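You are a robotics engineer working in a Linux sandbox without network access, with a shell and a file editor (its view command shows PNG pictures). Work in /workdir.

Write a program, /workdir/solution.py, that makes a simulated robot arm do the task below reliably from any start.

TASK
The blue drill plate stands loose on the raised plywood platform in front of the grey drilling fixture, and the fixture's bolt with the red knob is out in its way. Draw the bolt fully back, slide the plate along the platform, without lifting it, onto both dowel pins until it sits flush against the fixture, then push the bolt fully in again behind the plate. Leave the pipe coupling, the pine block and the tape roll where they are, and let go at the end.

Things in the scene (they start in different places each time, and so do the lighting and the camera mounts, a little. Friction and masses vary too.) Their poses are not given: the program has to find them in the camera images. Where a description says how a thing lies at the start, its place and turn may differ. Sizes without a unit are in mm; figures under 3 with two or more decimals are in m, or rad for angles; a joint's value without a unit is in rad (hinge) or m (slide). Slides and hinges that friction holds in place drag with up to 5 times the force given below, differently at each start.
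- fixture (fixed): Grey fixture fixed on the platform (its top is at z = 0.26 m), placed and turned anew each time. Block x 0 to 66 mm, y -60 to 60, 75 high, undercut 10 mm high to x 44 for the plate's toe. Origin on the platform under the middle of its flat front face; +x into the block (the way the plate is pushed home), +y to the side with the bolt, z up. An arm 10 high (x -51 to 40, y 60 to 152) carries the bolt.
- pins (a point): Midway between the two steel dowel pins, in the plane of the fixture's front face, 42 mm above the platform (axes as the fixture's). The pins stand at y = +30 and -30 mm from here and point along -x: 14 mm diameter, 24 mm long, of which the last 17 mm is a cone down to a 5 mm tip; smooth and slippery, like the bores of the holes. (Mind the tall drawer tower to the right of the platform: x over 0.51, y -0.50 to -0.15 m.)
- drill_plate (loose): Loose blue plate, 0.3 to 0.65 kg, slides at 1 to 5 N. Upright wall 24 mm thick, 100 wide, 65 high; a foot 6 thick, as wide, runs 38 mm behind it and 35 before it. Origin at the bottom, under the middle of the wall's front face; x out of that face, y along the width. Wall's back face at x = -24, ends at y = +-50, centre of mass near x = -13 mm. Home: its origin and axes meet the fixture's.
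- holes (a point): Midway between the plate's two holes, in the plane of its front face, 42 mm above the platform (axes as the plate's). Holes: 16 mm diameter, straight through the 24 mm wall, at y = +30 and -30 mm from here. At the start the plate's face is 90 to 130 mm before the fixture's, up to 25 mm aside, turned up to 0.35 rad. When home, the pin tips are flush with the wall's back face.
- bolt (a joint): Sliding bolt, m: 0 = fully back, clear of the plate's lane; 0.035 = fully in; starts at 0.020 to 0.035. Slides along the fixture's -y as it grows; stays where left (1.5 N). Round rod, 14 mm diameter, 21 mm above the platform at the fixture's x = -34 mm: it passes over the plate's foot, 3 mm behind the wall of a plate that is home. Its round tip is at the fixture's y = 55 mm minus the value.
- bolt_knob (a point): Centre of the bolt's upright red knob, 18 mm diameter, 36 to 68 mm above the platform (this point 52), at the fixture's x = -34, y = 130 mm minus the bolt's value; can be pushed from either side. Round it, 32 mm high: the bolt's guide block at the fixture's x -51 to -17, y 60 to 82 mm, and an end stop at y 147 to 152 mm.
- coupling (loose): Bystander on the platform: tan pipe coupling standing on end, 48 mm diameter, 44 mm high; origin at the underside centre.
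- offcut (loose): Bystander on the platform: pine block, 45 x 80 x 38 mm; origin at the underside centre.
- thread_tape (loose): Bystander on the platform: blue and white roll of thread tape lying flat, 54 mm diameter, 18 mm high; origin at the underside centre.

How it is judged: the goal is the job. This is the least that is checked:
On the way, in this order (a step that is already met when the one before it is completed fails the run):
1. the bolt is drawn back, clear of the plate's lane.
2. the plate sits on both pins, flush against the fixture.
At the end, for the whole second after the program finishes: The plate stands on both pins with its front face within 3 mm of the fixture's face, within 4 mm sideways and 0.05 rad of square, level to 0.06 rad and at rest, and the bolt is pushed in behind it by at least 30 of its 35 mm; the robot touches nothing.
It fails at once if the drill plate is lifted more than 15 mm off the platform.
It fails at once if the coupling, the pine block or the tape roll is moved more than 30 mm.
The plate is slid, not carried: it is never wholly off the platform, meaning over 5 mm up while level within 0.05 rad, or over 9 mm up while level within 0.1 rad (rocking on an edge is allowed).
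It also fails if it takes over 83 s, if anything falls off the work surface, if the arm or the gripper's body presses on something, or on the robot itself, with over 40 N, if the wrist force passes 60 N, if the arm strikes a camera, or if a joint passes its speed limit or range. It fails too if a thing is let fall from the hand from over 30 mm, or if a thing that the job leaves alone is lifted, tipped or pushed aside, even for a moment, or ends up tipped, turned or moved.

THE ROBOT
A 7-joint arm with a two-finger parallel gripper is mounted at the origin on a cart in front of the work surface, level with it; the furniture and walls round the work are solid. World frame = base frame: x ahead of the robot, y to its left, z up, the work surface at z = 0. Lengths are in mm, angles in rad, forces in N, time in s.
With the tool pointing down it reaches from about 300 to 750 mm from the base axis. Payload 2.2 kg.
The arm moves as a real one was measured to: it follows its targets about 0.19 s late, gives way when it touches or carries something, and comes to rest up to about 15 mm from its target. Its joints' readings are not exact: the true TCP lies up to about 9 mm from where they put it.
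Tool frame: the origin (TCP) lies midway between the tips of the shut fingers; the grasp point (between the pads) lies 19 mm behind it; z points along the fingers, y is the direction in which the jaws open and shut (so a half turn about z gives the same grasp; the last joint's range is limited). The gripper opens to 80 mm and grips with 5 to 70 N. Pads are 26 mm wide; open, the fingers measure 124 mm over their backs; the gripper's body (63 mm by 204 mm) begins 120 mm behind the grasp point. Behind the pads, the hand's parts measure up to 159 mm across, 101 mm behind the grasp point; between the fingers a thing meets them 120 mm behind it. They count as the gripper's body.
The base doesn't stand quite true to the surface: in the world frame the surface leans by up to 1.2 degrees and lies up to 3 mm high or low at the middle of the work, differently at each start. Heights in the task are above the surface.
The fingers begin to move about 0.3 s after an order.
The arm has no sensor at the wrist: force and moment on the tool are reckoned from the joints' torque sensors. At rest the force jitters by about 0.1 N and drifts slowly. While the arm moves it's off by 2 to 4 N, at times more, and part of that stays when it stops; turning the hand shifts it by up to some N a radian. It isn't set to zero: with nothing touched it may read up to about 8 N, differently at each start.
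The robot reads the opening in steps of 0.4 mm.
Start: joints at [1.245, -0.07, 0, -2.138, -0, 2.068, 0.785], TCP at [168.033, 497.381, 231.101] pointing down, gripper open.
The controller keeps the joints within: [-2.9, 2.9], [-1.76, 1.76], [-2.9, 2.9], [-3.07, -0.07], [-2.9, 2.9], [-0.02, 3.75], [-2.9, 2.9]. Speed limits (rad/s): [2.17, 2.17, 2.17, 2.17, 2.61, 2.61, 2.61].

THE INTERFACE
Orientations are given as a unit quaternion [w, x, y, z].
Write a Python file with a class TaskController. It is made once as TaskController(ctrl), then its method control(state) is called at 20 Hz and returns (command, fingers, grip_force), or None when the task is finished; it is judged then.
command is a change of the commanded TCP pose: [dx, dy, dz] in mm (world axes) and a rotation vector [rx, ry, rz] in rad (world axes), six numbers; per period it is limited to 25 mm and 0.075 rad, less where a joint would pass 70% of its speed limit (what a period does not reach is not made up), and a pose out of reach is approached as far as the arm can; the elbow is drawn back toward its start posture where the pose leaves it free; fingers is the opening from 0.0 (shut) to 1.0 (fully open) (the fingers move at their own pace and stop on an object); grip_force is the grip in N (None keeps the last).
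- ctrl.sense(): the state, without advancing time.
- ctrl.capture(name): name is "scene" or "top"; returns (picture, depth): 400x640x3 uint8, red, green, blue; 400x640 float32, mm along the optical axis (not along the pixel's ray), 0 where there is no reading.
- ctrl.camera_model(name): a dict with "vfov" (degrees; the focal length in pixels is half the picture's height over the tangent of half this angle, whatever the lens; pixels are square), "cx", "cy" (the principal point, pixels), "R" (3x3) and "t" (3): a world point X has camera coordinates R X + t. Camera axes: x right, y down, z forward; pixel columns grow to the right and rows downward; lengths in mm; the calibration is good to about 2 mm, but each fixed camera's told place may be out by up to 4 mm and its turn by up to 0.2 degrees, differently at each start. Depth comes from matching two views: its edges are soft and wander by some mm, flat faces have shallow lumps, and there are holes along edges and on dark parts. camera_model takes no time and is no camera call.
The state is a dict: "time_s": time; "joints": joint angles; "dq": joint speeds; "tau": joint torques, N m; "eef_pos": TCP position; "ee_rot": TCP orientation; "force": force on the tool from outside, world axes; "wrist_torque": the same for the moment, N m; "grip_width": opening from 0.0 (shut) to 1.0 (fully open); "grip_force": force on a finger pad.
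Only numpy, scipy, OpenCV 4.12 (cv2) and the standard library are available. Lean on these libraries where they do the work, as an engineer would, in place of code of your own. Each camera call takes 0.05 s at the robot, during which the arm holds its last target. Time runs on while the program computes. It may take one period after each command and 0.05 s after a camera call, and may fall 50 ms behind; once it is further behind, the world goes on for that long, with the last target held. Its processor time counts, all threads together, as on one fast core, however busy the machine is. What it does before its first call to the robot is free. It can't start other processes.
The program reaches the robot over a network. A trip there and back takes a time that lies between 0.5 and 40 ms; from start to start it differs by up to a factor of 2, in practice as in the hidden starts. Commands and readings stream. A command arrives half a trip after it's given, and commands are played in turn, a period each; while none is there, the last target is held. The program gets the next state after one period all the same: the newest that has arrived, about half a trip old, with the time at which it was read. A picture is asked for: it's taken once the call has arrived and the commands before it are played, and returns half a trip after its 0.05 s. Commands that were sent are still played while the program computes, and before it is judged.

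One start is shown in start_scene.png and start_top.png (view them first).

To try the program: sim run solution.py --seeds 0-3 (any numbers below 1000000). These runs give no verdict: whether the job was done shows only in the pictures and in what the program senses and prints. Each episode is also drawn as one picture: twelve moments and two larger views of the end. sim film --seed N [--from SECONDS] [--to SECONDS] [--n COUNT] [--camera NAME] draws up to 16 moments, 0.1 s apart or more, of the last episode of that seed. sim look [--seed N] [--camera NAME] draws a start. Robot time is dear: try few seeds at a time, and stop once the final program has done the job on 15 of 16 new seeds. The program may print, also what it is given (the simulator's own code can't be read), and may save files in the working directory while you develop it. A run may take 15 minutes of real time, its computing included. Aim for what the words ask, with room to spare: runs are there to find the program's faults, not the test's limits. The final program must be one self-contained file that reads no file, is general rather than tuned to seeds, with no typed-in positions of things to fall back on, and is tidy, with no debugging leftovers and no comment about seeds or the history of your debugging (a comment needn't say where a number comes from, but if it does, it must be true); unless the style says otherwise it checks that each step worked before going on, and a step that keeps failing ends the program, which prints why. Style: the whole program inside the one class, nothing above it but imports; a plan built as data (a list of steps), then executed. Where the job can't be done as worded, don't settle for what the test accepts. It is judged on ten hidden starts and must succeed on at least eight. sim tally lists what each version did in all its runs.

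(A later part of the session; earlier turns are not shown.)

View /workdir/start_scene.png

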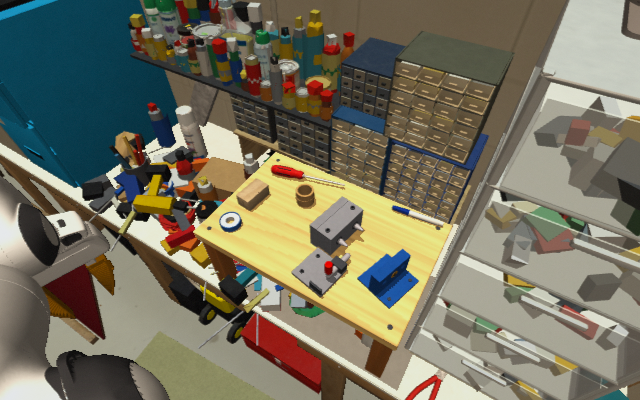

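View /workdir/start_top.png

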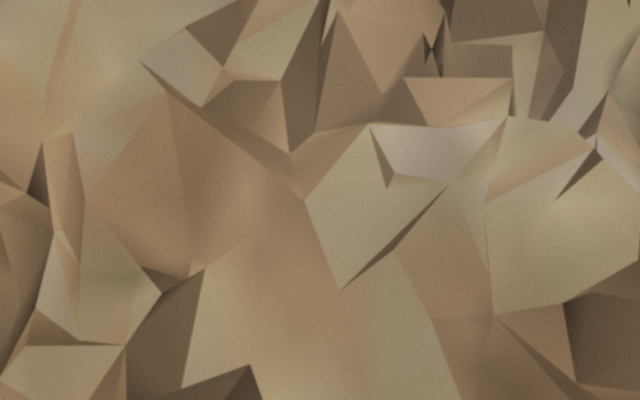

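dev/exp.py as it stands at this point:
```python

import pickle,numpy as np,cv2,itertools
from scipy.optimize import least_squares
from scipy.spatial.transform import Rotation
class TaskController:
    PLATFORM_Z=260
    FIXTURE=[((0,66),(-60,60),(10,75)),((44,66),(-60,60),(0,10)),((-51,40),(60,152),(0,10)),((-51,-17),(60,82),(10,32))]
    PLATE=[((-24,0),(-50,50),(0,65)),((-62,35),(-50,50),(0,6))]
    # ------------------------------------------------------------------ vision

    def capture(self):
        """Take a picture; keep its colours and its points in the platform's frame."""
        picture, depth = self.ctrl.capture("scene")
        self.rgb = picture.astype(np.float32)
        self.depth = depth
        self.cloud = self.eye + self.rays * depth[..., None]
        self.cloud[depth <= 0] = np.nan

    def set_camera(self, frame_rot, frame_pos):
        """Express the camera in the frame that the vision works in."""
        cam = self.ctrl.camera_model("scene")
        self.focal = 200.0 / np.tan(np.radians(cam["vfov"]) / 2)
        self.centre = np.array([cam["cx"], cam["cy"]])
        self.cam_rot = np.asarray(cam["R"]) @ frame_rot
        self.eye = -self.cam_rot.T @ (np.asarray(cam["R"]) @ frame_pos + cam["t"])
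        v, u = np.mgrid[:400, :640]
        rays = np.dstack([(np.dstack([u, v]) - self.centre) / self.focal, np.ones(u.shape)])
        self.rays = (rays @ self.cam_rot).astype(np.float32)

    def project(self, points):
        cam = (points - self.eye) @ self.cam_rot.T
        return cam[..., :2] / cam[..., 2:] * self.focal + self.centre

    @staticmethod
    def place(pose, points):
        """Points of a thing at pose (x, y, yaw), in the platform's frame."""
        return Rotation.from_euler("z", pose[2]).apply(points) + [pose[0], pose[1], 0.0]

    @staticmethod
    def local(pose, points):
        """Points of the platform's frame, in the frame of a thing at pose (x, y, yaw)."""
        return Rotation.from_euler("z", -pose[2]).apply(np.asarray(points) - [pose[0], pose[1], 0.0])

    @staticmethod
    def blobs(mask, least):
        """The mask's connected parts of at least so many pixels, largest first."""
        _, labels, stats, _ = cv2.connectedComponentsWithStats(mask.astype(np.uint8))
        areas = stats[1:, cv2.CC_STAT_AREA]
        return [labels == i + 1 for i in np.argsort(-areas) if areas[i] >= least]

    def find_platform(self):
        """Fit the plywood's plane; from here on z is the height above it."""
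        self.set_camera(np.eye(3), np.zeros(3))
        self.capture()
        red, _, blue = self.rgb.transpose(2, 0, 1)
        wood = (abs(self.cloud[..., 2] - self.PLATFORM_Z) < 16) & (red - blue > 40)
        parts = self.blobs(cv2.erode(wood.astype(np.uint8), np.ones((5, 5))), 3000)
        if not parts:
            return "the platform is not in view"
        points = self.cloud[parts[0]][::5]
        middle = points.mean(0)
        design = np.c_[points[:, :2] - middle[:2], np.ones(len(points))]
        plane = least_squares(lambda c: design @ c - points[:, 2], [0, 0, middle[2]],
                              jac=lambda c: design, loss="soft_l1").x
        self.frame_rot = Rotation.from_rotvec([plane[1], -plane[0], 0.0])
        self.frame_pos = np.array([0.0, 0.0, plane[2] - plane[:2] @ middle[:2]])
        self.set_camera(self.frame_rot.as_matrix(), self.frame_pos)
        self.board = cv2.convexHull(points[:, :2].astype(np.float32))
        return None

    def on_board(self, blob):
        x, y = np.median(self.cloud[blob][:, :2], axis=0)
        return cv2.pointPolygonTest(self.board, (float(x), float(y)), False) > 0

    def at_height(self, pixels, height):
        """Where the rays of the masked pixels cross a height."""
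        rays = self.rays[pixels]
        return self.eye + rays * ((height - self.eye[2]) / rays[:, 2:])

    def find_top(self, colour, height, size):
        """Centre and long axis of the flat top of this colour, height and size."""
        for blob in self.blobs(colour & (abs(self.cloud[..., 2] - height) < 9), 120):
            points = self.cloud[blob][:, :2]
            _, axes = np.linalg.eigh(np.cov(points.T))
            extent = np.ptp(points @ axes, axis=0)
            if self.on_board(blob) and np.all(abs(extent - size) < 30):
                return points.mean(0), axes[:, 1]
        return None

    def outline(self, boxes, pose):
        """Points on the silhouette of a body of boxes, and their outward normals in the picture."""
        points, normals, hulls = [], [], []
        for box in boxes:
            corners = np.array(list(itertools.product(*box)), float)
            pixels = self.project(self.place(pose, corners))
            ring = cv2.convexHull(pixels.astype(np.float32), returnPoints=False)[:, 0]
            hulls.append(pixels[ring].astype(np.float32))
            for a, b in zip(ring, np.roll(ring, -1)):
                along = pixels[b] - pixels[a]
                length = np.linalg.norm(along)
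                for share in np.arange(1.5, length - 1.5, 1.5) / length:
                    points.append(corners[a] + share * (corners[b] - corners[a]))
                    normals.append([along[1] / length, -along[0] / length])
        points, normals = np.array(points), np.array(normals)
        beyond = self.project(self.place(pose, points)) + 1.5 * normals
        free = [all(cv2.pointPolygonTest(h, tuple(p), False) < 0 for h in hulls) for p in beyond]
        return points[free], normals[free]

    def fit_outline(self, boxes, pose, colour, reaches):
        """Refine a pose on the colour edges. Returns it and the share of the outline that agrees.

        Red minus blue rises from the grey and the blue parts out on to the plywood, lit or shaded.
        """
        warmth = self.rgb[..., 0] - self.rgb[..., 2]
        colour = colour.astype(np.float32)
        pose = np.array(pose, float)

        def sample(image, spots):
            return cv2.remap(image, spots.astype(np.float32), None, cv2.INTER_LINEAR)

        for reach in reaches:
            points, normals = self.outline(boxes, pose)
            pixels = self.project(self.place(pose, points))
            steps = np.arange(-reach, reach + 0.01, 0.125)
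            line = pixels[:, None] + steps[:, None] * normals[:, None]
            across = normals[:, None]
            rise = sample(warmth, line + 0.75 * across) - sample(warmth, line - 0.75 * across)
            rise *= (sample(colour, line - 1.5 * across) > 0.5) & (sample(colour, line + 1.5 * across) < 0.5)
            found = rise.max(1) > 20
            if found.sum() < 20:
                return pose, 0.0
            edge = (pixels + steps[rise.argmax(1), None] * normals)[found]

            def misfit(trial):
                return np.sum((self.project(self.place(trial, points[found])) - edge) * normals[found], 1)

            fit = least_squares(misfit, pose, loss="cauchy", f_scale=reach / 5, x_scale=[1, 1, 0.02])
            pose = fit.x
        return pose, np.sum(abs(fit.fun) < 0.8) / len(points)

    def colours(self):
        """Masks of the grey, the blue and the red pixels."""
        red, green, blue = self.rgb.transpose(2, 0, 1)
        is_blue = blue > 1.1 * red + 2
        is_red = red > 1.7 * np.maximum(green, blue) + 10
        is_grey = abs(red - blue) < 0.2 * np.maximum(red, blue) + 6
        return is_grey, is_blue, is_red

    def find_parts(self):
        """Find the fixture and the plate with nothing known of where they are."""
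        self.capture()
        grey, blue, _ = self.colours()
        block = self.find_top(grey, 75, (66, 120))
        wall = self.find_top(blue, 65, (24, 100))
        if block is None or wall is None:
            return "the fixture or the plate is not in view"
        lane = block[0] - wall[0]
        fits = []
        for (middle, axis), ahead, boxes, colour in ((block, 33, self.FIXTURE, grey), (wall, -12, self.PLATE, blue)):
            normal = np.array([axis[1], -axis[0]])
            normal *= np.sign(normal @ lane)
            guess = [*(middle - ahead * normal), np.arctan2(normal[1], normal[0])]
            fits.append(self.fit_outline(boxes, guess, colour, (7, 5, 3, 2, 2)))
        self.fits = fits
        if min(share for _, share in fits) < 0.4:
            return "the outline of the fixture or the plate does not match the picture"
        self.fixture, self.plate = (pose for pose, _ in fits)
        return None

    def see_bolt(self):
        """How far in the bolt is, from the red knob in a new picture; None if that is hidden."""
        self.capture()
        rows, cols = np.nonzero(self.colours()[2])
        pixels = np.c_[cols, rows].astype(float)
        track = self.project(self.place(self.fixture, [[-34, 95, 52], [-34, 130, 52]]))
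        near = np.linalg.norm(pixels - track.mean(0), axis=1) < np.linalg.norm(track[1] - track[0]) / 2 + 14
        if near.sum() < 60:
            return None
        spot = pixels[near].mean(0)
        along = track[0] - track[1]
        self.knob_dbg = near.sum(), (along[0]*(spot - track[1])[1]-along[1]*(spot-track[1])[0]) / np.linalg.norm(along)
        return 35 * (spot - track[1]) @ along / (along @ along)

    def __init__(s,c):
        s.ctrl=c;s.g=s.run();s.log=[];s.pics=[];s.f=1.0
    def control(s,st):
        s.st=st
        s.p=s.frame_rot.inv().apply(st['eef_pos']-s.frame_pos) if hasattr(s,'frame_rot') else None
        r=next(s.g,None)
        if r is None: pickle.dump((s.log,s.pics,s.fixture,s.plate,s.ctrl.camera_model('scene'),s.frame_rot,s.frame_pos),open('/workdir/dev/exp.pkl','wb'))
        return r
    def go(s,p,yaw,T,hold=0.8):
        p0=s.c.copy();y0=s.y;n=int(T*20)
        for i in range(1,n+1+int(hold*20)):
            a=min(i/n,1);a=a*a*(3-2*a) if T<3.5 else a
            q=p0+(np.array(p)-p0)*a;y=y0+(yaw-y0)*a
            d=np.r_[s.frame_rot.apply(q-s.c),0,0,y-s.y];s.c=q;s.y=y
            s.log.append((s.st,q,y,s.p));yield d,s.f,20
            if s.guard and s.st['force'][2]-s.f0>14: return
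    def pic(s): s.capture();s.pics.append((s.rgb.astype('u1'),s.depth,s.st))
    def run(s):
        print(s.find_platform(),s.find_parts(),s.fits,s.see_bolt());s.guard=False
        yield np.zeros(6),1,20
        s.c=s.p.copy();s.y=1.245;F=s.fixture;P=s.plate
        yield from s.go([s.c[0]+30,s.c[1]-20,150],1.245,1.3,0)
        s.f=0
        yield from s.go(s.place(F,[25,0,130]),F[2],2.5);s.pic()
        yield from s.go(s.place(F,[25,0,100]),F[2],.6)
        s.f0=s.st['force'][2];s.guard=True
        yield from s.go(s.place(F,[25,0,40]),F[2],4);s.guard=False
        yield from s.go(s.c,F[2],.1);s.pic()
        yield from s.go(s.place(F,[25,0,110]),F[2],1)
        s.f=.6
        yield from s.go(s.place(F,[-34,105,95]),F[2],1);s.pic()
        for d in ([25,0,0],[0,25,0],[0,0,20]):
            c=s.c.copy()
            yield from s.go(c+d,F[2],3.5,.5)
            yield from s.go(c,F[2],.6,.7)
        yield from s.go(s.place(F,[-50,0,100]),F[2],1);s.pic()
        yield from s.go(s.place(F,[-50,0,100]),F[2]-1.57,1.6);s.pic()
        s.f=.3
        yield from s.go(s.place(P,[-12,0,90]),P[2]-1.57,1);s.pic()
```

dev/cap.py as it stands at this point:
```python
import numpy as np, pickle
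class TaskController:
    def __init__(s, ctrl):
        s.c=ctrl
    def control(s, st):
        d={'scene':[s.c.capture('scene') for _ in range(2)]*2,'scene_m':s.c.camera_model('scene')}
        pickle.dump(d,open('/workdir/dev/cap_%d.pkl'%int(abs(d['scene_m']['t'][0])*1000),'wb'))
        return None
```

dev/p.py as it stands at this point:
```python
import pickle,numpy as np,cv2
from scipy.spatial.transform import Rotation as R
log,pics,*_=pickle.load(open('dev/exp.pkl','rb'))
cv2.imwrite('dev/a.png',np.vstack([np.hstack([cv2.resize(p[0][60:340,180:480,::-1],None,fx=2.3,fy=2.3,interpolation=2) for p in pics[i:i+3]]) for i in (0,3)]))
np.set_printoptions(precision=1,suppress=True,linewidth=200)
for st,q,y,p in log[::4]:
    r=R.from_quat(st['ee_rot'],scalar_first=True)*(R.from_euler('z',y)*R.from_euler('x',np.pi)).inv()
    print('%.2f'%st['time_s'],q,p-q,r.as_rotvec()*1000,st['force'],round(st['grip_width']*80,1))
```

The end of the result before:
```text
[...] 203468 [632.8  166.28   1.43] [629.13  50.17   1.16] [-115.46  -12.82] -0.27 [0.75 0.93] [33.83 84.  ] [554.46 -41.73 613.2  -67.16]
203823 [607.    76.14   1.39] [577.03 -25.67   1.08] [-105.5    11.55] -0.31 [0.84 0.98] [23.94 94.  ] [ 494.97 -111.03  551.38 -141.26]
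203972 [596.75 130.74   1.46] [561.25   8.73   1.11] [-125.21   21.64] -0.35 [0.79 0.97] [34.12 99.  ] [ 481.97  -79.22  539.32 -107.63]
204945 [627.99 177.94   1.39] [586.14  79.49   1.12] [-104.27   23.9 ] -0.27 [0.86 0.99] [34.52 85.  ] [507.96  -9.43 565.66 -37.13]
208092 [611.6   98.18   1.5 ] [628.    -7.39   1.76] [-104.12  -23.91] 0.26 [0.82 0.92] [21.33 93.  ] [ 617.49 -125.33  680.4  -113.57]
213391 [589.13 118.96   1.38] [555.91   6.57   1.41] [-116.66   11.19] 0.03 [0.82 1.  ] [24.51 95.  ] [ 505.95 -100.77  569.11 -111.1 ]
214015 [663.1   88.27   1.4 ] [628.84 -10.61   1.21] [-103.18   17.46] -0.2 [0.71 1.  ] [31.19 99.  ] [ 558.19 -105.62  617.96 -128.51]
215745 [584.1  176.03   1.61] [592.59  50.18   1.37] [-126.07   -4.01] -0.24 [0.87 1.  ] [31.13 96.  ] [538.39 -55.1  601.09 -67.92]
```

```bash
cd /workdir; cat > solution.py <<'E'
import itertools
from collections import deque

import cv2
import numpy as np
from scipy.optimize import least_squares
from scipy.spatial.transform import Rotation


class TaskController:
    """Draws the bolt, slides the drill plate on to its pins, and bolts it in.

    Everything is worked out in the platform's frame: the base frame, levelled to the plywood,
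    with z the height above it. A thing's pose is (x, y, yaw). Lengths are in mm. Only the scene
    camera is used, as the top one is covered. Steps are generators that yield one command a
    period and raise RuntimeError when their check fails.
    """

    PERIOD = 0.05
    DEADLINE = 78.0
    TRIES = 3

    # Shapes, as boxes of (x, y, z) ranges in the thing's own frame.
    FIXTURE = (((0, 66), (-60, 60), (10, 75)), ((44, 66), (-60, 60), (0, 10)),
               ((-51, 40), (60, 152), (0, 10)), ((-51, -17), (60, 82), (10, 32)))
    PLATE = (((-24, 0), (-50, 50), (0, 65)), ((-62, 35), (-50, 50), (0, 6)))
    PLATFORM_Z = 260.0
    BLOCK_TOP, WALL_TOP, WALL = 75.0, 65.0, 24.0
    KNOB_X, KNOB_Y, KNOB_Z, KNOB, STROKE = -34.0, 130.0, 52.0, 18.0, 35.0
    TOWER_Y = -150.0

    FULL_OPENING = 80.0
    HALF_PAD = 13.0
    BODY_REACH = 107.0      # from the hand's axis to a corner of its body
    TRAVEL_Z = 98.0         # fingertips this high clear everything on the platform
    HANDOVER_GAP = 35.0     # leaves room for a finger between the plate and the fixture

    def __init__(self, ctrl):
        self.ctrl = ctrl
        # name, step, arguments, the step to go back to if it fails (None: itself)
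        self.plan = [
            ("find the parts", self.survey, (), None),
            ("reach over the platform", self.reach_in, (), None),
            ("calibrate the hand", self.calibrate_hand, (), None),
            ("draw the bolt", self.shift_bolt, (0.0,), None),
            ("clear the tower", self.clear_tower, (), None),
            ("line up the plate", self.line_up_plate, (), None),
            ("seat the plate", self.seat_plate, (), "line up the plate"),
            ("push the bolt in", self.shift_bolt, (self.STROKE,), None),
            ("withdraw and inspect", self.inspect, (), "push the bolt in"),
        ]
        self.runner = self.execute()
        self.forces = deque(maxlen=3)
        self.opening, self.grip = self.FULL_OPENING, 20.0
        self.hand_offset = np.zeros(3)
        self.ref = None

    def control(self, state):
        self.state = state
        self.forces.append(np.asarray(state["force"], float))
        return next(self.runner, None)

    def execute(self):
        names = [name for name, *_ in self.plan]
        failures = dict.fromkeys(names, 0)
        index = 0
        while index < len(self.plan):
            name, step, arguments, fallback = self.plan[index]
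            try:
                yield from step(*arguments)
                print(f"{self.state['time_s']:5.1f} s  done: {name}")
                index += 1
            except RuntimeError as fault:
                print(f"{self.state['time_s']:5.1f} s  failed to {name}: {fault}")
                failures[name] += 1
                yield from self.back_off()
                if failures[name] >= self.TRIES or self.state["time_s"] > self.DEADLINE:
                    print(f"Giving up, cannot {name}: {fault}")
                    return
                index = names.index(fallback or name)

    @staticmethod
    def require(condition, fault):
        if not condition:
            raise RuntimeError(fault)

    # ------------------------------------------------------------------- steps

    def survey(self):
        yield np.zeros(6), 1.0, self.grip
        self.find_platform()
        self.find_parts()
        self.bolt = self.see_bolt()
        self.require(self.bolt is not None, "the bolt's knob is not in view")
        yield np.zeros(6), 1.0, self.grip
        self.start_servo()

    def reach_in(self):
        """Rise beside the bench, then swing over the fixture."""
        self.opening = 0.0
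        yield from self.move([*self.ref[:2], self.TRAVEL_Z + 25], speed=220, within=None)
        yield from self.move(self.place(self.fixture, [42, 0, self.TRAVEL_Z + 10]), self.fixture[2],
                             speed=240, within=None)

    def calibrate_hand(self):
        """Rest the shut fingers on the fixture: touch gives their height, the camera their place."""
        self.opening = 0.0
        yield from self.move(self.place(self.fixture, [42, 0, self.TRAVEL_Z]), self.fixture[2], within=3)
        yield from self.press([0, 0, -1], self.TRAVEL_Z - self.BLOCK_TOP, force=7, speed=20)
        yield from self.wait(0.2)
        corner = self.tip() + self.attitude().apply([-self.HALF_PAD, 0, 0])
        error = self.see_finger_corner(corner) - corner
        self.require(np.linalg.norm(error) < 20, f"the fingers are {error.round()} mm from their reading")
        self.hand_offset += error
        self.relax()
        yield from self.lift()

    def shift_bolt(self, goal):
        """Take the knob and run the bolt against its stop at the goal."""
        heading = self.fixture[2]
        inward = 1.0 if goal > 0 else -1.0
        self.opening = self.KNOB + 28
        yield from self.approach(self.place(self.fixture, [self.KNOB_X, self.KNOB_Y - self.bolt, 44]), heading)
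        yield from self.grasp(self.KNOB, 25)
        yield from self.press(inward * np.array([np.sin(heading), -np.cos(heading), 0]),
                              abs(goal - self.bolt), force=16, speed=25)
        reached = self.KNOB_Y - self.local(self.fixture, self.tip())[1]
        self.bolt = np.clip(reached, 0, self.STROKE)
        self.require(inward * (goal - reached) < 4, f"the bolt stopped at {reached:.1f} mm")
        self.bolt = goal
        yield from self.release(self.KNOB + 14)
        yield from self.lift()

    def clear_tower(self):
        """Nudge the plate on, with the hand leaning away, if an upright hand would meet the tower."""
        shortfall = 10 - self.tower_clearance()
        if shortfall < 2:
            return
        lean, depth, opening = 0.3, 40.0, 56.0
        heading = self.plate[2]
        ahead = np.array([np.cos(heading), np.sin(heading), 0])
        slack = opening / 2 / np.cos(lean) - (self.WALL_TOP - depth) * np.tan(lean) - self.WALL / 2
        advance = shortfall / ahead[1]
        self.opening = opening
        yield from self.approach(self.place(self.plate, [-self.WALL / 2, 0, depth]), heading - np.pi / 2,
                                 tilt=lean * np.cross([0, 0, 1], ahead), above=self.TRAVEL_Z + 10)
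        yield from self.move(self.ref[:3] + (slack + advance) * ahead, speed=30)
        self.plate = self.plate + advance * ahead
        yield from self.move(self.ref[:3] - slack * ahead, speed=40, within=None)
        yield from self.lift()
        yield from self.find_plate_again()
        self.require(self.tower_clearance() > 3, "the plate is still too near the tower")

    def line_up_plate(self):
        """Hold the wall, square the plate in its lane and slide it up to just before the pins."""
        gap = -self.plate_error()[0]
        self.require(gap > 21, f"the plate is stuck on the pins, {gap:.1f} mm from the fixture")
        room, depth = (30, 40) if gap > 50 else (10, 50)
        self.opening = self.WALL + room
        yield from self.approach(self.place(self.plate, [-self.WALL / 2, 0, depth]), self.plate[2] - np.pi / 2)
        yield from self.grasp(self.WALL, 40)
        self.bear_down(3)
        self.see_plate()
        if gap > 50:
            yield from self.slide_plate(gap, within=2.5)
        yield from self.slide_plate(self.HANDOVER_GAP, within=1.3)
        yield from self.release(self.WALL + 12)
        yield from self.lift()
        yield from self.find_plate_again()
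        _, aside, turn = self.plate_error()
        self.require(abs(aside) < 3.5 and abs(turn) < 0.06, f"it stands {aside:.1f} mm aside, turned {turn:.2f} rad")

    def seat_plate(self):
        """Push low on the back of the wall with both fingertips until the fixture stops it."""
        heading = self.fixture[2]
        ahead = np.array([np.cos(heading), np.sin(heading), 0])
        gap = -self.plate_error()[0]
        behind, run_up = self.WALL + self.HALF_PAD, 10
        self.opening = 48.0
        yield from self.approach(self.place(self.fixture, [-gap - behind - run_up, 0, 22]), heading,
                                 tilt=-0.08 * np.cross([0, 0, 1], ahead))
        yield from self.press(ahead, gap + run_up, force=18, speed=22)
        felt = -behind - self.local(self.fixture, self.tip())[0]
        self.plate = np.append(self.place(self.fixture, [-max(felt, 0), 0, 0])[:2], heading)
        self.relax()
        yield from self.move(self.ref[:3] - 8 * ahead, speed=30, within=None)
        yield from self.lift()
        yield from self.find_plate_again()
        self.require_plate_home()

    def inspect(self):
        yield from self.stand_aside()
        bolt = self.see_bolt()
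        self.require(bolt is not None, "the bolt's knob is not in view")
        self.bolt = np.clip(bolt, 0, self.STROKE)
        self.require(bolt > self.STROKE - 4, f"the bolt is only {bolt:.1f} mm in")
        self.require(self.see_plate(), "the plate is not in view")
        self.require_plate_home()

    # ---------------------------------------------------------- parts of steps

    def plate_error(self):
        """The plate's pose relative to its home."""
        x, y, _ = self.local(self.fixture, [*self.plate[:2], 0])
        return np.array([x, y, self.plate[2] - self.fixture[2]])

    def require_plate_home(self):
        x, aside, turn = self.plate_error()
        self.require(x > -2.5 and abs(aside) < 3.5 and abs(turn) < 0.04,
                     f"the plate is {-x:.1f} mm short, {aside:.1f} mm aside, turned {turn:.2f} rad")

    def tower_clearance(self):
        """Room between the tower and an upright hand on the wall, now and once the plate is squared."""
        now = self.place(self.plate, [-self.WALL / 2, 0, 0])
        squared = self.place(self.fixture, [self.plate_error()[0] - self.WALL / 2, 0, 0])
        return min(now[1], squared[1]) - self.BODY_REACH - self.TOWER_Y

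    def slide_plate(self, gap, within):
        """Slide the held plate to the lane's middle at this gap, correcting by the camera."""
        goal = np.append(self.place(self.fixture, [-gap, 0, 0])[:2], self.fixture[2])
        for _ in range(3):
            hold = self.local(self.plate, self.tip())
            hold[2] = self.ref[2]
            yaw = self.hand_yaw() + goal[2] - self.plate[2]
            yield from self.move(self.place(goal, hold), yaw, speed=40, spin=0.35, within=within)
            turn = self.hand_yaw() - yaw
            self.plate = np.append((self.tip() - self.place([0, 0, goal[2] + turn], hold))[:2], goal[2] + turn)
            self.require(abs(self.width() - self.WALL) < 4, "the wall has slipped in the fingers")
            if not self.see_plate():
                return
            x, aside, turn = self.plate_error()
            if abs(x + gap) < 4 and abs(aside) < within + 0.5 and abs(turn) < 0.025:
                return
        self.require(abs(aside) < 3.5, f"the plate stays {aside:.1f} mm aside")

    def find_plate_again(self):
        if not self.see_plate():
            yield from self.stand_aside()
            self.require(self.see_plate(), "the plate is not in view")

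    def stand_aside(self):
        """Go beyond the fixture, where the arm hides neither the plate nor the bolt."""
        yield from self.move(self.place(self.fixture, [110, 40, self.TRAVEL_Z + 30]), tilt=np.zeros(3), within=None)
        yield from self.wait(0.4)

    def approach(self, point, yaw, tilt=(0, 0, 0), above=TRAVEL_Z):
        """Travel to above a point and come straight down to it."""
        yield from self.move([*point[:2], above], yaw, tilt, within=2.5)
        yield from self.move(point, speed=65, within=2, limit=12)

    def lift(self):
        yield from self.move([*self.ref[:2], self.TRAVEL_Z], speed=110, within=None, limit=35)
        for _ in range(20):
            if self.tip()[2] > self.TRAVEL_Z - 14:
                return
            yield self.servo()
        raise RuntimeError("the hand does not come up")

    def grasp(self, width, force):
        self.free_trim = self.trim.copy()
        self.opening, self.grip = 0.0, force
        for _ in range(30):
            yield self.servo(yielding=np.eye(3))
            if self.state["grip_force"] > 0.6 * force and self.width() < width + 3:
                break
        self.require(abs(self.width() - width) < 3, f"the fingers shut to {self.width():.1f} mm, not {width:.0f}")

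    def release(self, opening):
        self.relax()
        yield from self.wait(0.15)
        self.opening = opening
        for _ in range(30):
            yield self.servo(yielding=np.eye(3))
            if self.width() > opening - 2:
                return
        raise RuntimeError("the fingers do not open")

    def back_off(self):
        """After a fault: take the load off, let go, and rise clear."""
        if self.ref is None:
            return
        try:
            yield from self.release(max(self.opening, self.width() + 10))
            yield from self.lift()
        except RuntimeError as fault:
            print(f"while backing off: {fault}")

    # ------------------------------------------------------------------ motion

    def tip(self):
        return self.frame_rot.inv().apply(self.state["eef_pos"] - self.frame_pos) + self.hand_offset

    def attitude(self):
        return self.frame_rot.inv() * Rotation.from_quat(np.roll(self.state["ee_rot"], -1))

    def hand_yaw(self):
        x, y, _ = self.attitude().apply([1, 0, 0])
        return np.arctan2(y, x)

    def force(self):
        return np.mean(self.forces, axis=0)

    def width(self):
        return self.state["grip_width"] * self.FULL_OPENING

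    @staticmethod
    def rotation_of(pose):
        """The attitude of a hand pose: x, y, z, a tilt from pointing down (rotation vector), yaw."""
        return Rotation.from_rotvec(pose[3:6]) * Rotation.from_euler("xz", [np.pi, pose[6]])

    def start_servo(self):
        self.ref = np.r_[self.tip(), 0, 0, 0, self.hand_yaw()]
        self.sent = self.tip(), self.attitude()
        self.trim, self.free_trim = np.zeros(6), np.zeros(6)
        self.yielding = np.zeros((3, 3))
        self.forget_path()

    def forget_path(self):
        self.path = deque([self.ref.copy()] * 4, maxlen=4)
        self.expected = self.ref.copy()

    def servo(self, yielding=None):
        """One period's command. An integrated trim makes up for the arm's friction and sag.

        The arm is compared with a lagged copy of the reference. Along the directions on to which
        `yielding` projects, the trim is held, so that the arm stays a spring there.
        """
        self.path.append(self.ref.copy())
        self.expected += 0.3 * (self.path[0] - self.expected)
        error = np.r_[self.expected[:3] - self.tip(),
                      (self.rotation_of(self.expected) * self.attitude().inv()).as_rotvec()]
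        error[:3] -= (self.yielding if yielding is None else yielding) @ error[:3]
        in_flight = self.ref - self.expected
        gain = 3.0 / (1 + (np.linalg.norm(in_flight[:3]) / 20) ** 2 + (np.linalg.norm(in_flight[3:]) / 0.15) ** 2)
        most = np.repeat([6.0, 0.03], 3)
        self.trim = np.clip(self.trim + gain * self.PERIOD * np.clip(error, -most, most), -5 * most, 5 * most)

        position = self.ref[:3] - self.hand_offset + self.trim[:3]
        rotation = Rotation.from_rotvec(self.trim[3:]) * self.rotation_of(self.ref)
        shift, turn = position - self.sent[0], (rotation * self.sent[1].inv()).as_rotvec()
        shift /= max(1.0, np.linalg.norm(shift) / 20)
        turn /= max(1.0, np.linalg.norm(turn) / 0.07)
        self.sent = self.sent[0] + shift, Rotation.from_rotvec(turn) * self.sent[1]
        return self.frame_rot.apply([shift, turn]).ravel(), min(self.opening / self.FULL_OPENING, 1.0), self.grip

    def wait(self, seconds):
        for _ in range(round(seconds / self.PERIOD)):
            yield self.servo(yielding=np.eye(3))

    def move(self, point, yaw=None, tilt=None, speed=130, spin=0.85, within=2.0, limit=22):
        """Go straight to a pose and settle within so many mm (None: do not wait for the arm)."""
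        self.require(self.state["time_s"] < self.DEADLINE or point[2] >= self.TRAVEL_Z, "out of time")
        start, tare = self.ref.copy(), self.force()
        goal = np.r_[point, start[3:6] if tilt is None else tilt, start[6] if yaw is None else yaw]
        way = goal - start
        seconds = max(np.linalg.norm(way[:3]) / speed, np.linalg.norm(way[3:]) / spin) + 0.2
        periods = int(np.ceil(seconds / self.PERIOD))
        steady = 0
        for count in range(1, periods + (0 if within is None else 40) + 1):
            self.ref = start + way * (1 - np.cos(np.pi * min(count / periods, 1))) / 2
            yield self.servo()
            load = np.linalg.norm(self.force() - tare)
            self.require(load < limit, f"the hand met {load:.0f} N on its way")
            miss = goal[:3] - self.tip()
            miss = np.linalg.norm(miss - self.yielding @ miss)
            if within is not None and count > periods:
                askew = (self.rotation_of(goal) * self.attitude().inv()).magnitude()
                steady = steady + 1 if miss < within and askew < 0.015 else 0
                if steady >= 2:
                    return
        self.require(within is None or miss < within + 3, f"the hand stays {miss:.0f} mm from its target")

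    def press(self, direction, distance, force, speed):
        """Advance until the force is met, which is expected after about this distance."""
        direction = np.array(direction, float)
        self.free_trim, tare = self.trim.copy(), self.force()
        for _ in range(int((distance + 20 + 2.5 * force) / speed / self.PERIOD)):
            self.ref[:3] += speed * self.PERIOD * direction
            yield self.servo(yielding=np.outer(direction, direction))
            if (tare - self.force()) @ direction > force:
                yield from self.wait(0.15)
                return
        raise RuntimeError("the hand met nothing firm")

    def bear_down(self, depth):
        """Stay a spring in z, wound up a little, so that a held plate stays on the platform."""
        self.ref[2] = self.tip()[2]
        self.trim[2] -= depth
        self.yielding = np.diag([0.0, 0.0, 1.0])

    def relax(self):
        """Take the load off a contact, leaving the hand where it is."""
        self.ref[:3] = self.tip()
        self.trim[:3] = self.free_trim[:3]
        self.yielding = np.zeros((3, 3))
        self.forget_path()

    # ------------------------------------------------------------------ vision

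    @staticmethod
    def place(pose, points):
        """Points of a thing at this pose, in the platform's frame."""
        return Rotation.from_euler("z", pose[2]).apply(points) + [pose[0], pose[1], 0.0]

    @staticmethod
    def local(pose, points):
        """Points of the platform's frame, in the frame of a thing at this pose."""
        return Rotation.from_euler("z", -pose[2]).apply(np.asarray(points) - [pose[0], pose[1], 0.0])

    def set_frame(self, rotation, origin):
        """Choose the working frame and express the camera in it."""
        self.frame_rot, self.frame_pos = rotation, origin
        cam = self.ctrl.camera_model("scene")
        self.focal = 200.0 / np.tan(np.radians(cam["vfov"]) / 2)
        self.centre = np.array([cam["cx"], cam["cy"]])
        self.cam_rot = np.asarray(cam["R"]) @ rotation.as_matrix()
        self.eye = -self.cam_rot.T @ (np.asarray(cam["R"]) @ origin + cam["t"])
        v, u = np.mgrid[:400, :640]
        rays = np.dstack([(np.dstack([u, v]) - self.centre) / self.focal, np.ones(u.shape)])
        self.rays = (rays @ self.cam_rot).astype(np.float32)

    def project(self, points):
        cam = (points - self.eye) @ self.cam_rot.T
        return cam[..., :2] / cam[..., 2:] * self.focal + self.centre

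    def capture(self):
        """Take a picture; keep its points and its colour masks."""
        picture, depth = self.ctrl.capture("scene")
        self.cloud = self.eye.astype(np.float32) + self.rays * np.where(depth > 0, depth, np.nan)[..., None]
        red, green, blue = cv2.split(picture.astype(np.float32))
        self.warmth = red - blue
        self.is_blue = blue > 1.1 * red + 2
        self.is_red = red > 1.7 * np.maximum(green, blue) + 10
        self.is_grey = abs(self.warmth) < 0.2 * np.maximum(red, blue) + 6

    @staticmethod
    def blobs(mask, least):
        """The mask's connected parts of at least so many pixels, largest first."""
        _, labels, stats, _ = cv2.connectedComponentsWithStats(mask.astype(np.uint8))
        areas = stats[1:, cv2.CC_STAT_AREA]
        return [labels == i + 1 for i in np.argsort(-areas) if areas[i] >= least]

    def find_platform(self):
        """Fit the plywood's plane and level the working frame to it."""
        self.set_frame(Rotation.identity(), np.zeros(3))
        self.capture()
        wood = (abs(self.cloud[..., 2] - self.PLATFORM_Z) < 20) & (self.warmth > 40)
        parts = self.blobs(cv2.erode(wood.astype(np.uint8), np.ones((5, 5))), 3000)
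        self.require(parts, "the platform is not in view")
        points = self.cloud[parts[0]][::5].astype(float)
        middle = points.mean(0)
        design = np.c_[points[:, :2] - middle[:2], np.ones(len(points))]
        plane = least_squares(lambda c: design @ c - points[:, 2], [0, 0, middle[2]],
                              jac=lambda c: design, loss="soft_l1").x
        rotation = Rotation.from_rotvec([plane[1], -plane[0], 0.0])
        under_base = plane[2] - plane[:2] @ middle[:2] - self.PLATFORM_Z
        self.set_frame(rotation, rotation.apply([0, 0, self.PLATFORM_Z]) + [0, 0, under_base])
        self.board = cv2.convexHull(points[:, :2].astype(np.float32))

    def find_top(self, colour, height, size):
        """Middle and long axis of the flat top on the platform that has this colour, height and size."""
        for blob in self.blobs(colour & (abs(self.cloud[..., 2] - height) < 9), 120):
            points = self.cloud[blob][:, :2].astype(float)
            _, axes = np.linalg.eigh(np.cov(points.T))
            on_board = cv2.pointPolygonTest(self.board, tuple(points.mean(0)), False) > 0
            if on_board and np.all(abs(np.ptp(points @ axes, axis=0) - size) < 30):
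                return points.mean(0), axes[:, 1]
        return None

    def find_parts(self):
        """Find the fixture and the plate: roughly by their tops in depth, then by their outlines."""
        self.capture()
        block = self.find_top(self.is_grey, self.BLOCK_TOP, (66, 120))
        wall = self.find_top(self.is_blue, self.WALL_TOP, (24, 100))
        self.require(block and wall, "the fixture or the plate is not in view")
        poses = []
        for (middle, axis), boxes, colour in ((block, self.FIXTURE, self.is_grey), (wall, self.PLATE, self.is_blue)):
            normal = np.array([axis[1], -axis[0]])
            normal *= np.sign(normal @ (block[0] - wall[0]))
            guess = [*(middle - np.mean(boxes[0][0]) * normal), np.arctan2(normal[1], normal[0])]
            poses.append(self.fit_outline(boxes, guess, colour))
            self.require(poses[-1] is not None, "the fixture or the plate does not match its outline")
        self.fixture, self.plate = poses

    def outline(self, boxes, pose):
        """Points on the silhouette of a body of boxes, and their outward normals in the picture."""
        points, normals, hulls = [], [], []
        for box in boxes:
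            corners = np.array(list(itertools.product(*box)), float)
            pixels = self.project(self.place(pose, corners))
            ring = cv2.convexHull(pixels.astype(np.float32), returnPoints=False)[:, 0]
            hulls.append(pixels[ring].astype(np.float32))
            for a, b in zip(ring, np.roll(ring, -1)):
                along = pixels[b] - pixels[a]
                length = np.linalg.norm(along)
                for share in np.arange(1.5, length - 1.5, 1.5) / length:
                    points.append(corners[a] + share * (corners[b] - corners[a]))
                    normals.append([along[1] / length, -along[0] / length])
        points, normals = np.array(points), np.array(normals)
        beyond = self.project(self.place(pose, points)) + 1.5 * normals
        free = [all(cv2.pointPolygonTest(hull, tuple(p), False) < 0 for hull in hulls) for p in beyond]
        return points[free], normals[free]

    def fit_outline(self, boxes, pose, colour):
        """Refine a pose on the colour edges; None if too little of the outline shows to fix it.

        Red minus blue rises from the grey and the blue parts out on to the plywood, lit or shaded.
        """
        def sample(image, spots):
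            return cv2.remap(image, spots.astype(np.float32), None, cv2.INTER_LINEAR)

        def misfit(trial, points, normals, edge):
            return np.sum((self.project(self.place(trial, points)) - edge) * normals, axis=1)

        arm = cv2.dilate((self.cloud[..., 2] > self.BLOCK_TOP + 30).astype(np.float32), np.ones((5, 5)))
        colour = colour.astype(np.float32)
        for reach in (7, 5, 3, 2, 2):
            points, normals = self.outline(boxes, pose)
            pixels = self.project(self.place(pose, points))
            steps = np.arange(-reach, reach + 0.01, 0.125)
            out = normals[:, None]
            line = pixels[:, None] + steps[:, None] * out
            rise = sample(self.warmth, line + 0.75 * out) - sample(self.warmth, line - 0.75 * out)
            rise *= (sample(colour, line - 1.5 * out) > 0.5) & (sample(colour, line + 1.5 * out) < 0.5)
            rise *= sample(arm, line) == 0
            found = rise.max(1) > 20
            if found.sum() < 25:
                return None
            edge = pixels + steps[rise.argmax(1), None] * normals
            fit = least_squares(misfit, pose, loss="cauchy", f_scale=reach / 5, x_scale=[1, 1, 0.02],
                                args=(points[found], normals[found], edge[found]))
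            pose = fit.x
        agreeing = abs(fit.fun) < 1
        weakest = np.linalg.eigvalsh(normals[found][agreeing].T @ normals[found][agreeing])[0]
        return pose if agreeing.mean() > 0.6 and agreeing.sum() > 0.3 * len(points) and weakest > 8 else None

    def see_plate(self):
        """Update the plate's pose from a new picture; False if too much of it is hidden."""
        self.capture()
        pose = self.fit_outline(self.PLATE, self.plate, self.is_blue)
        if pose is not None:
            self.plate = pose
        return pose is not None

    def see_bolt(self):
        """How far in the bolt is, from the red knob in a new picture; None if that is hidden."""
        self.capture()
        back, home = self.project(self.place(self.fixture, [[self.KNOB_X, self.KNOB_Y - value, self.KNOB_Z]
                                                            for value in (0, self.STROKE)]))
        stroke = home - back
        pixels = np.argwhere(self.is_red)[:, ::-1]
        pixels = pixels[np.linalg.norm(pixels - (back + home) / 2, axis=1) < 1.6 * np.linalg.norm(stroke)]
        if len(pixels) < 60:
            return None
        return self.STROKE * (pixels.mean(0) - back) @ stroke / (stroke @ stroke)

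    def see_finger_corner(self, guess):
        """Where the orange fingertips' corner that faces the lane rests on the fixture's grey top."""
        self.capture()
        guess = np.array([*guess[:2], self.BLOCK_TOP])
        pixel = self.project(guess)
        ahead = self.place([0, 0, self.fixture[2]], [1, 0, 0])
        edges = self.project(guess + [ahead, [0, 0, 1]]) - pixel
        outward = -np.sum(edges / np.linalg.norm(edges, axis=1, keepdims=True), axis=0)
        grid = np.mgrid[-24:24.1:0.4, -24:24.1:0.4, 0:1].transpose(1, 2, 3, 0)[:, :, 0]
        spots = guess + grid
        pixels = self.project(spots)
        warmth = cv2.remap(self.warmth, pixels.astype(np.float32), None, cv2.INTER_LINEAR)
        near = np.linalg.norm(grid, axis=2) < 24
        grey, orange = np.percentile(warmth[near], [10, 97])
        parts = self.blobs(near & (warmth > grey + 0.35 * (orange - grey)), 200)
        self.require(orange - grey > 30 and parts, "the fingertips are not in view")
        return spots[parts[0]][np.argmax(pixels[parts[0]] @ outward)]
E
cat > dev/mk.py <<'E'
# builds an instrumented copy of the solution
import sys
s=open('/workdir/solution.py').read().replace('class TaskController:','class Base:')
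s+='''
import pickle
np.set_printoptions(precision=2,suppress=True,linewidth=200)
class TaskController(Base):
    def __init__(s,c):
        super().__init__(c);s.log=[];s.pics=[];s.raw=None
        cap=c.capture
        class W:
            def capture(w,n): s.raw=cap(n);return s.raw
            def camera_model(w,n): return c.camera_model(n)
        s.ctrl=W()
    def control(s,st):
        r=super().control(st)
        if s.ref is not None: s.log.append((st['time_s'],s.local(s.fixture,s.ref[:3]),s.local(s.fixture,s.tip()),s.trim.copy(),s.local([0,0,s.fixture[2]],st['force']),s.width(),(s.attitude()*s.rotation_of(s.ref).inv()).as_rotvec(),st['joints']))
        if r is None: s.dump()
        return r
    def dump(s):
        pickle.dump((s.log,s.pics),open('/workdir/dev/run_%d.pkl'%int(abs(s.ctrl.camera_model('scene')['t'][0])*1000),'wb'))
        print('id',int(abs(s.ctrl.camera_model('scene')['t'][0])*1000))
    def snap(s,pts): s.pics.append((s.state['time_s'],s.raw[0],s.project(pts),s.project(s.place(s.fixture,[-40,30,30]))))
    def find_parts(s):
        super().find_parts();print('  F',s.fixture,'P',s.plate_error(),'tower',round(s.tower_clearance()))
    def see_plate(s):
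        a=s.plate_error();r=super().see_plate();print('  %.1f plate'%s.state['time_s'],r,a,'->',s.plate_error())
        s.snap(s.place(s.plate,s.outline(s.PLATE,s.plate)[0]));return r
    def see_bolt(s):
        r=super().see_bolt();print('  bolt',r);return r
    def see_finger_corner(s,g):
        r=super().see_finger_corner(g);print('  hand',r-g);s.snap(r[None]);return r
    def press(s,*a,**k):
        yield from super().press(*a,**k);print('  %.1f pressed'%s.state['time_s'],s.local(s.fixture,s.tip()))
'''
if len(sys.argv)>1: s+=open(sys.argv[1]).read()
open('/workdir/dev/dbg.py','w').write(s)
E
cat > dev/show.py <<'E'
import pickle,sys,numpy as np,cv2
np.set_printoptions(precision=1,suppress=True,linewidth=200)
log,pics=pickle.load(open('dev/run_%s.pkl'%sys.argv[1],'rb'))
o=[]
for t,im,pts,c in pics:
    I=cv2.resize(im[...,::-1],None,fx=4,fy=4,interpolation=2)
    for q in pts: cv2.circle(I,tuple(np.round(q*4+1.5).astype(int).tolist()),1,(0,255,0),-1)
    c=(c*4).astype(int);I=I[c[1]-280:c[1]+200,c[0]-220:c[0]+280].copy();cv2.putText(I,'%.1f'%t,(5,20),0,.7,(0,0,255),2);o.append(I)
while len(o)%4:o.append(o[0]*0)
cv2.imwrite('dev/a.png',np.vstack([np.hstack(o[i:i+4]) for i in range(0,len(o),4)]))
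if len(sys.argv)>2:
  for t,r,p,tr,f,w,e,j in log[::int(sys.argv[4])]:
    if float(sys.argv[2])<t<float(sys.argv[3]): print('%.1f'%t,'tip',p,'err',p-r,'trim',tr[:3],'F',f,'w %.0f'%w,'rot',(e*1000).round())
E
python3 dev/mk.py; sim run dev/dbg.py --seeds 1
```

```text
seed 1: ran (23.41 s)
  peaks (forces smoothed over 0.04 s; joint_speed as a share of its limit): {'wrist_N': 10.38, 'joint_speed': 0.38}
  printed:
      F [597.96 172.51   1.77] P [-117.46   -3.94   -0.06] tower 89
      bolt 28.880159110268078
      0.3 s  done: find the parts
      3.6 s  done: reach over the platform
      7.0 pressed [41.85  0.15 80.3 ]
      hand [-1.6   8.   -5.24]
      7.7 s  done: calibrate the hand
     11.2 s  failed to draw the bolt: the fingers shut to 15.0 mm, not 18
     16.4 s  failed to draw the bolt: the fingers shut to 15.0 mm, not 18
     20.6 s  failed to draw the bolt: the fingers shut to 15.0 mm, not 18
    Giving up, cannot draw the bolt: the fingers shut to 15.0 mm, not 18
    id 193471
seed 1 drawn, picture: /workdir/pics/film_32_1.png
1 run
```

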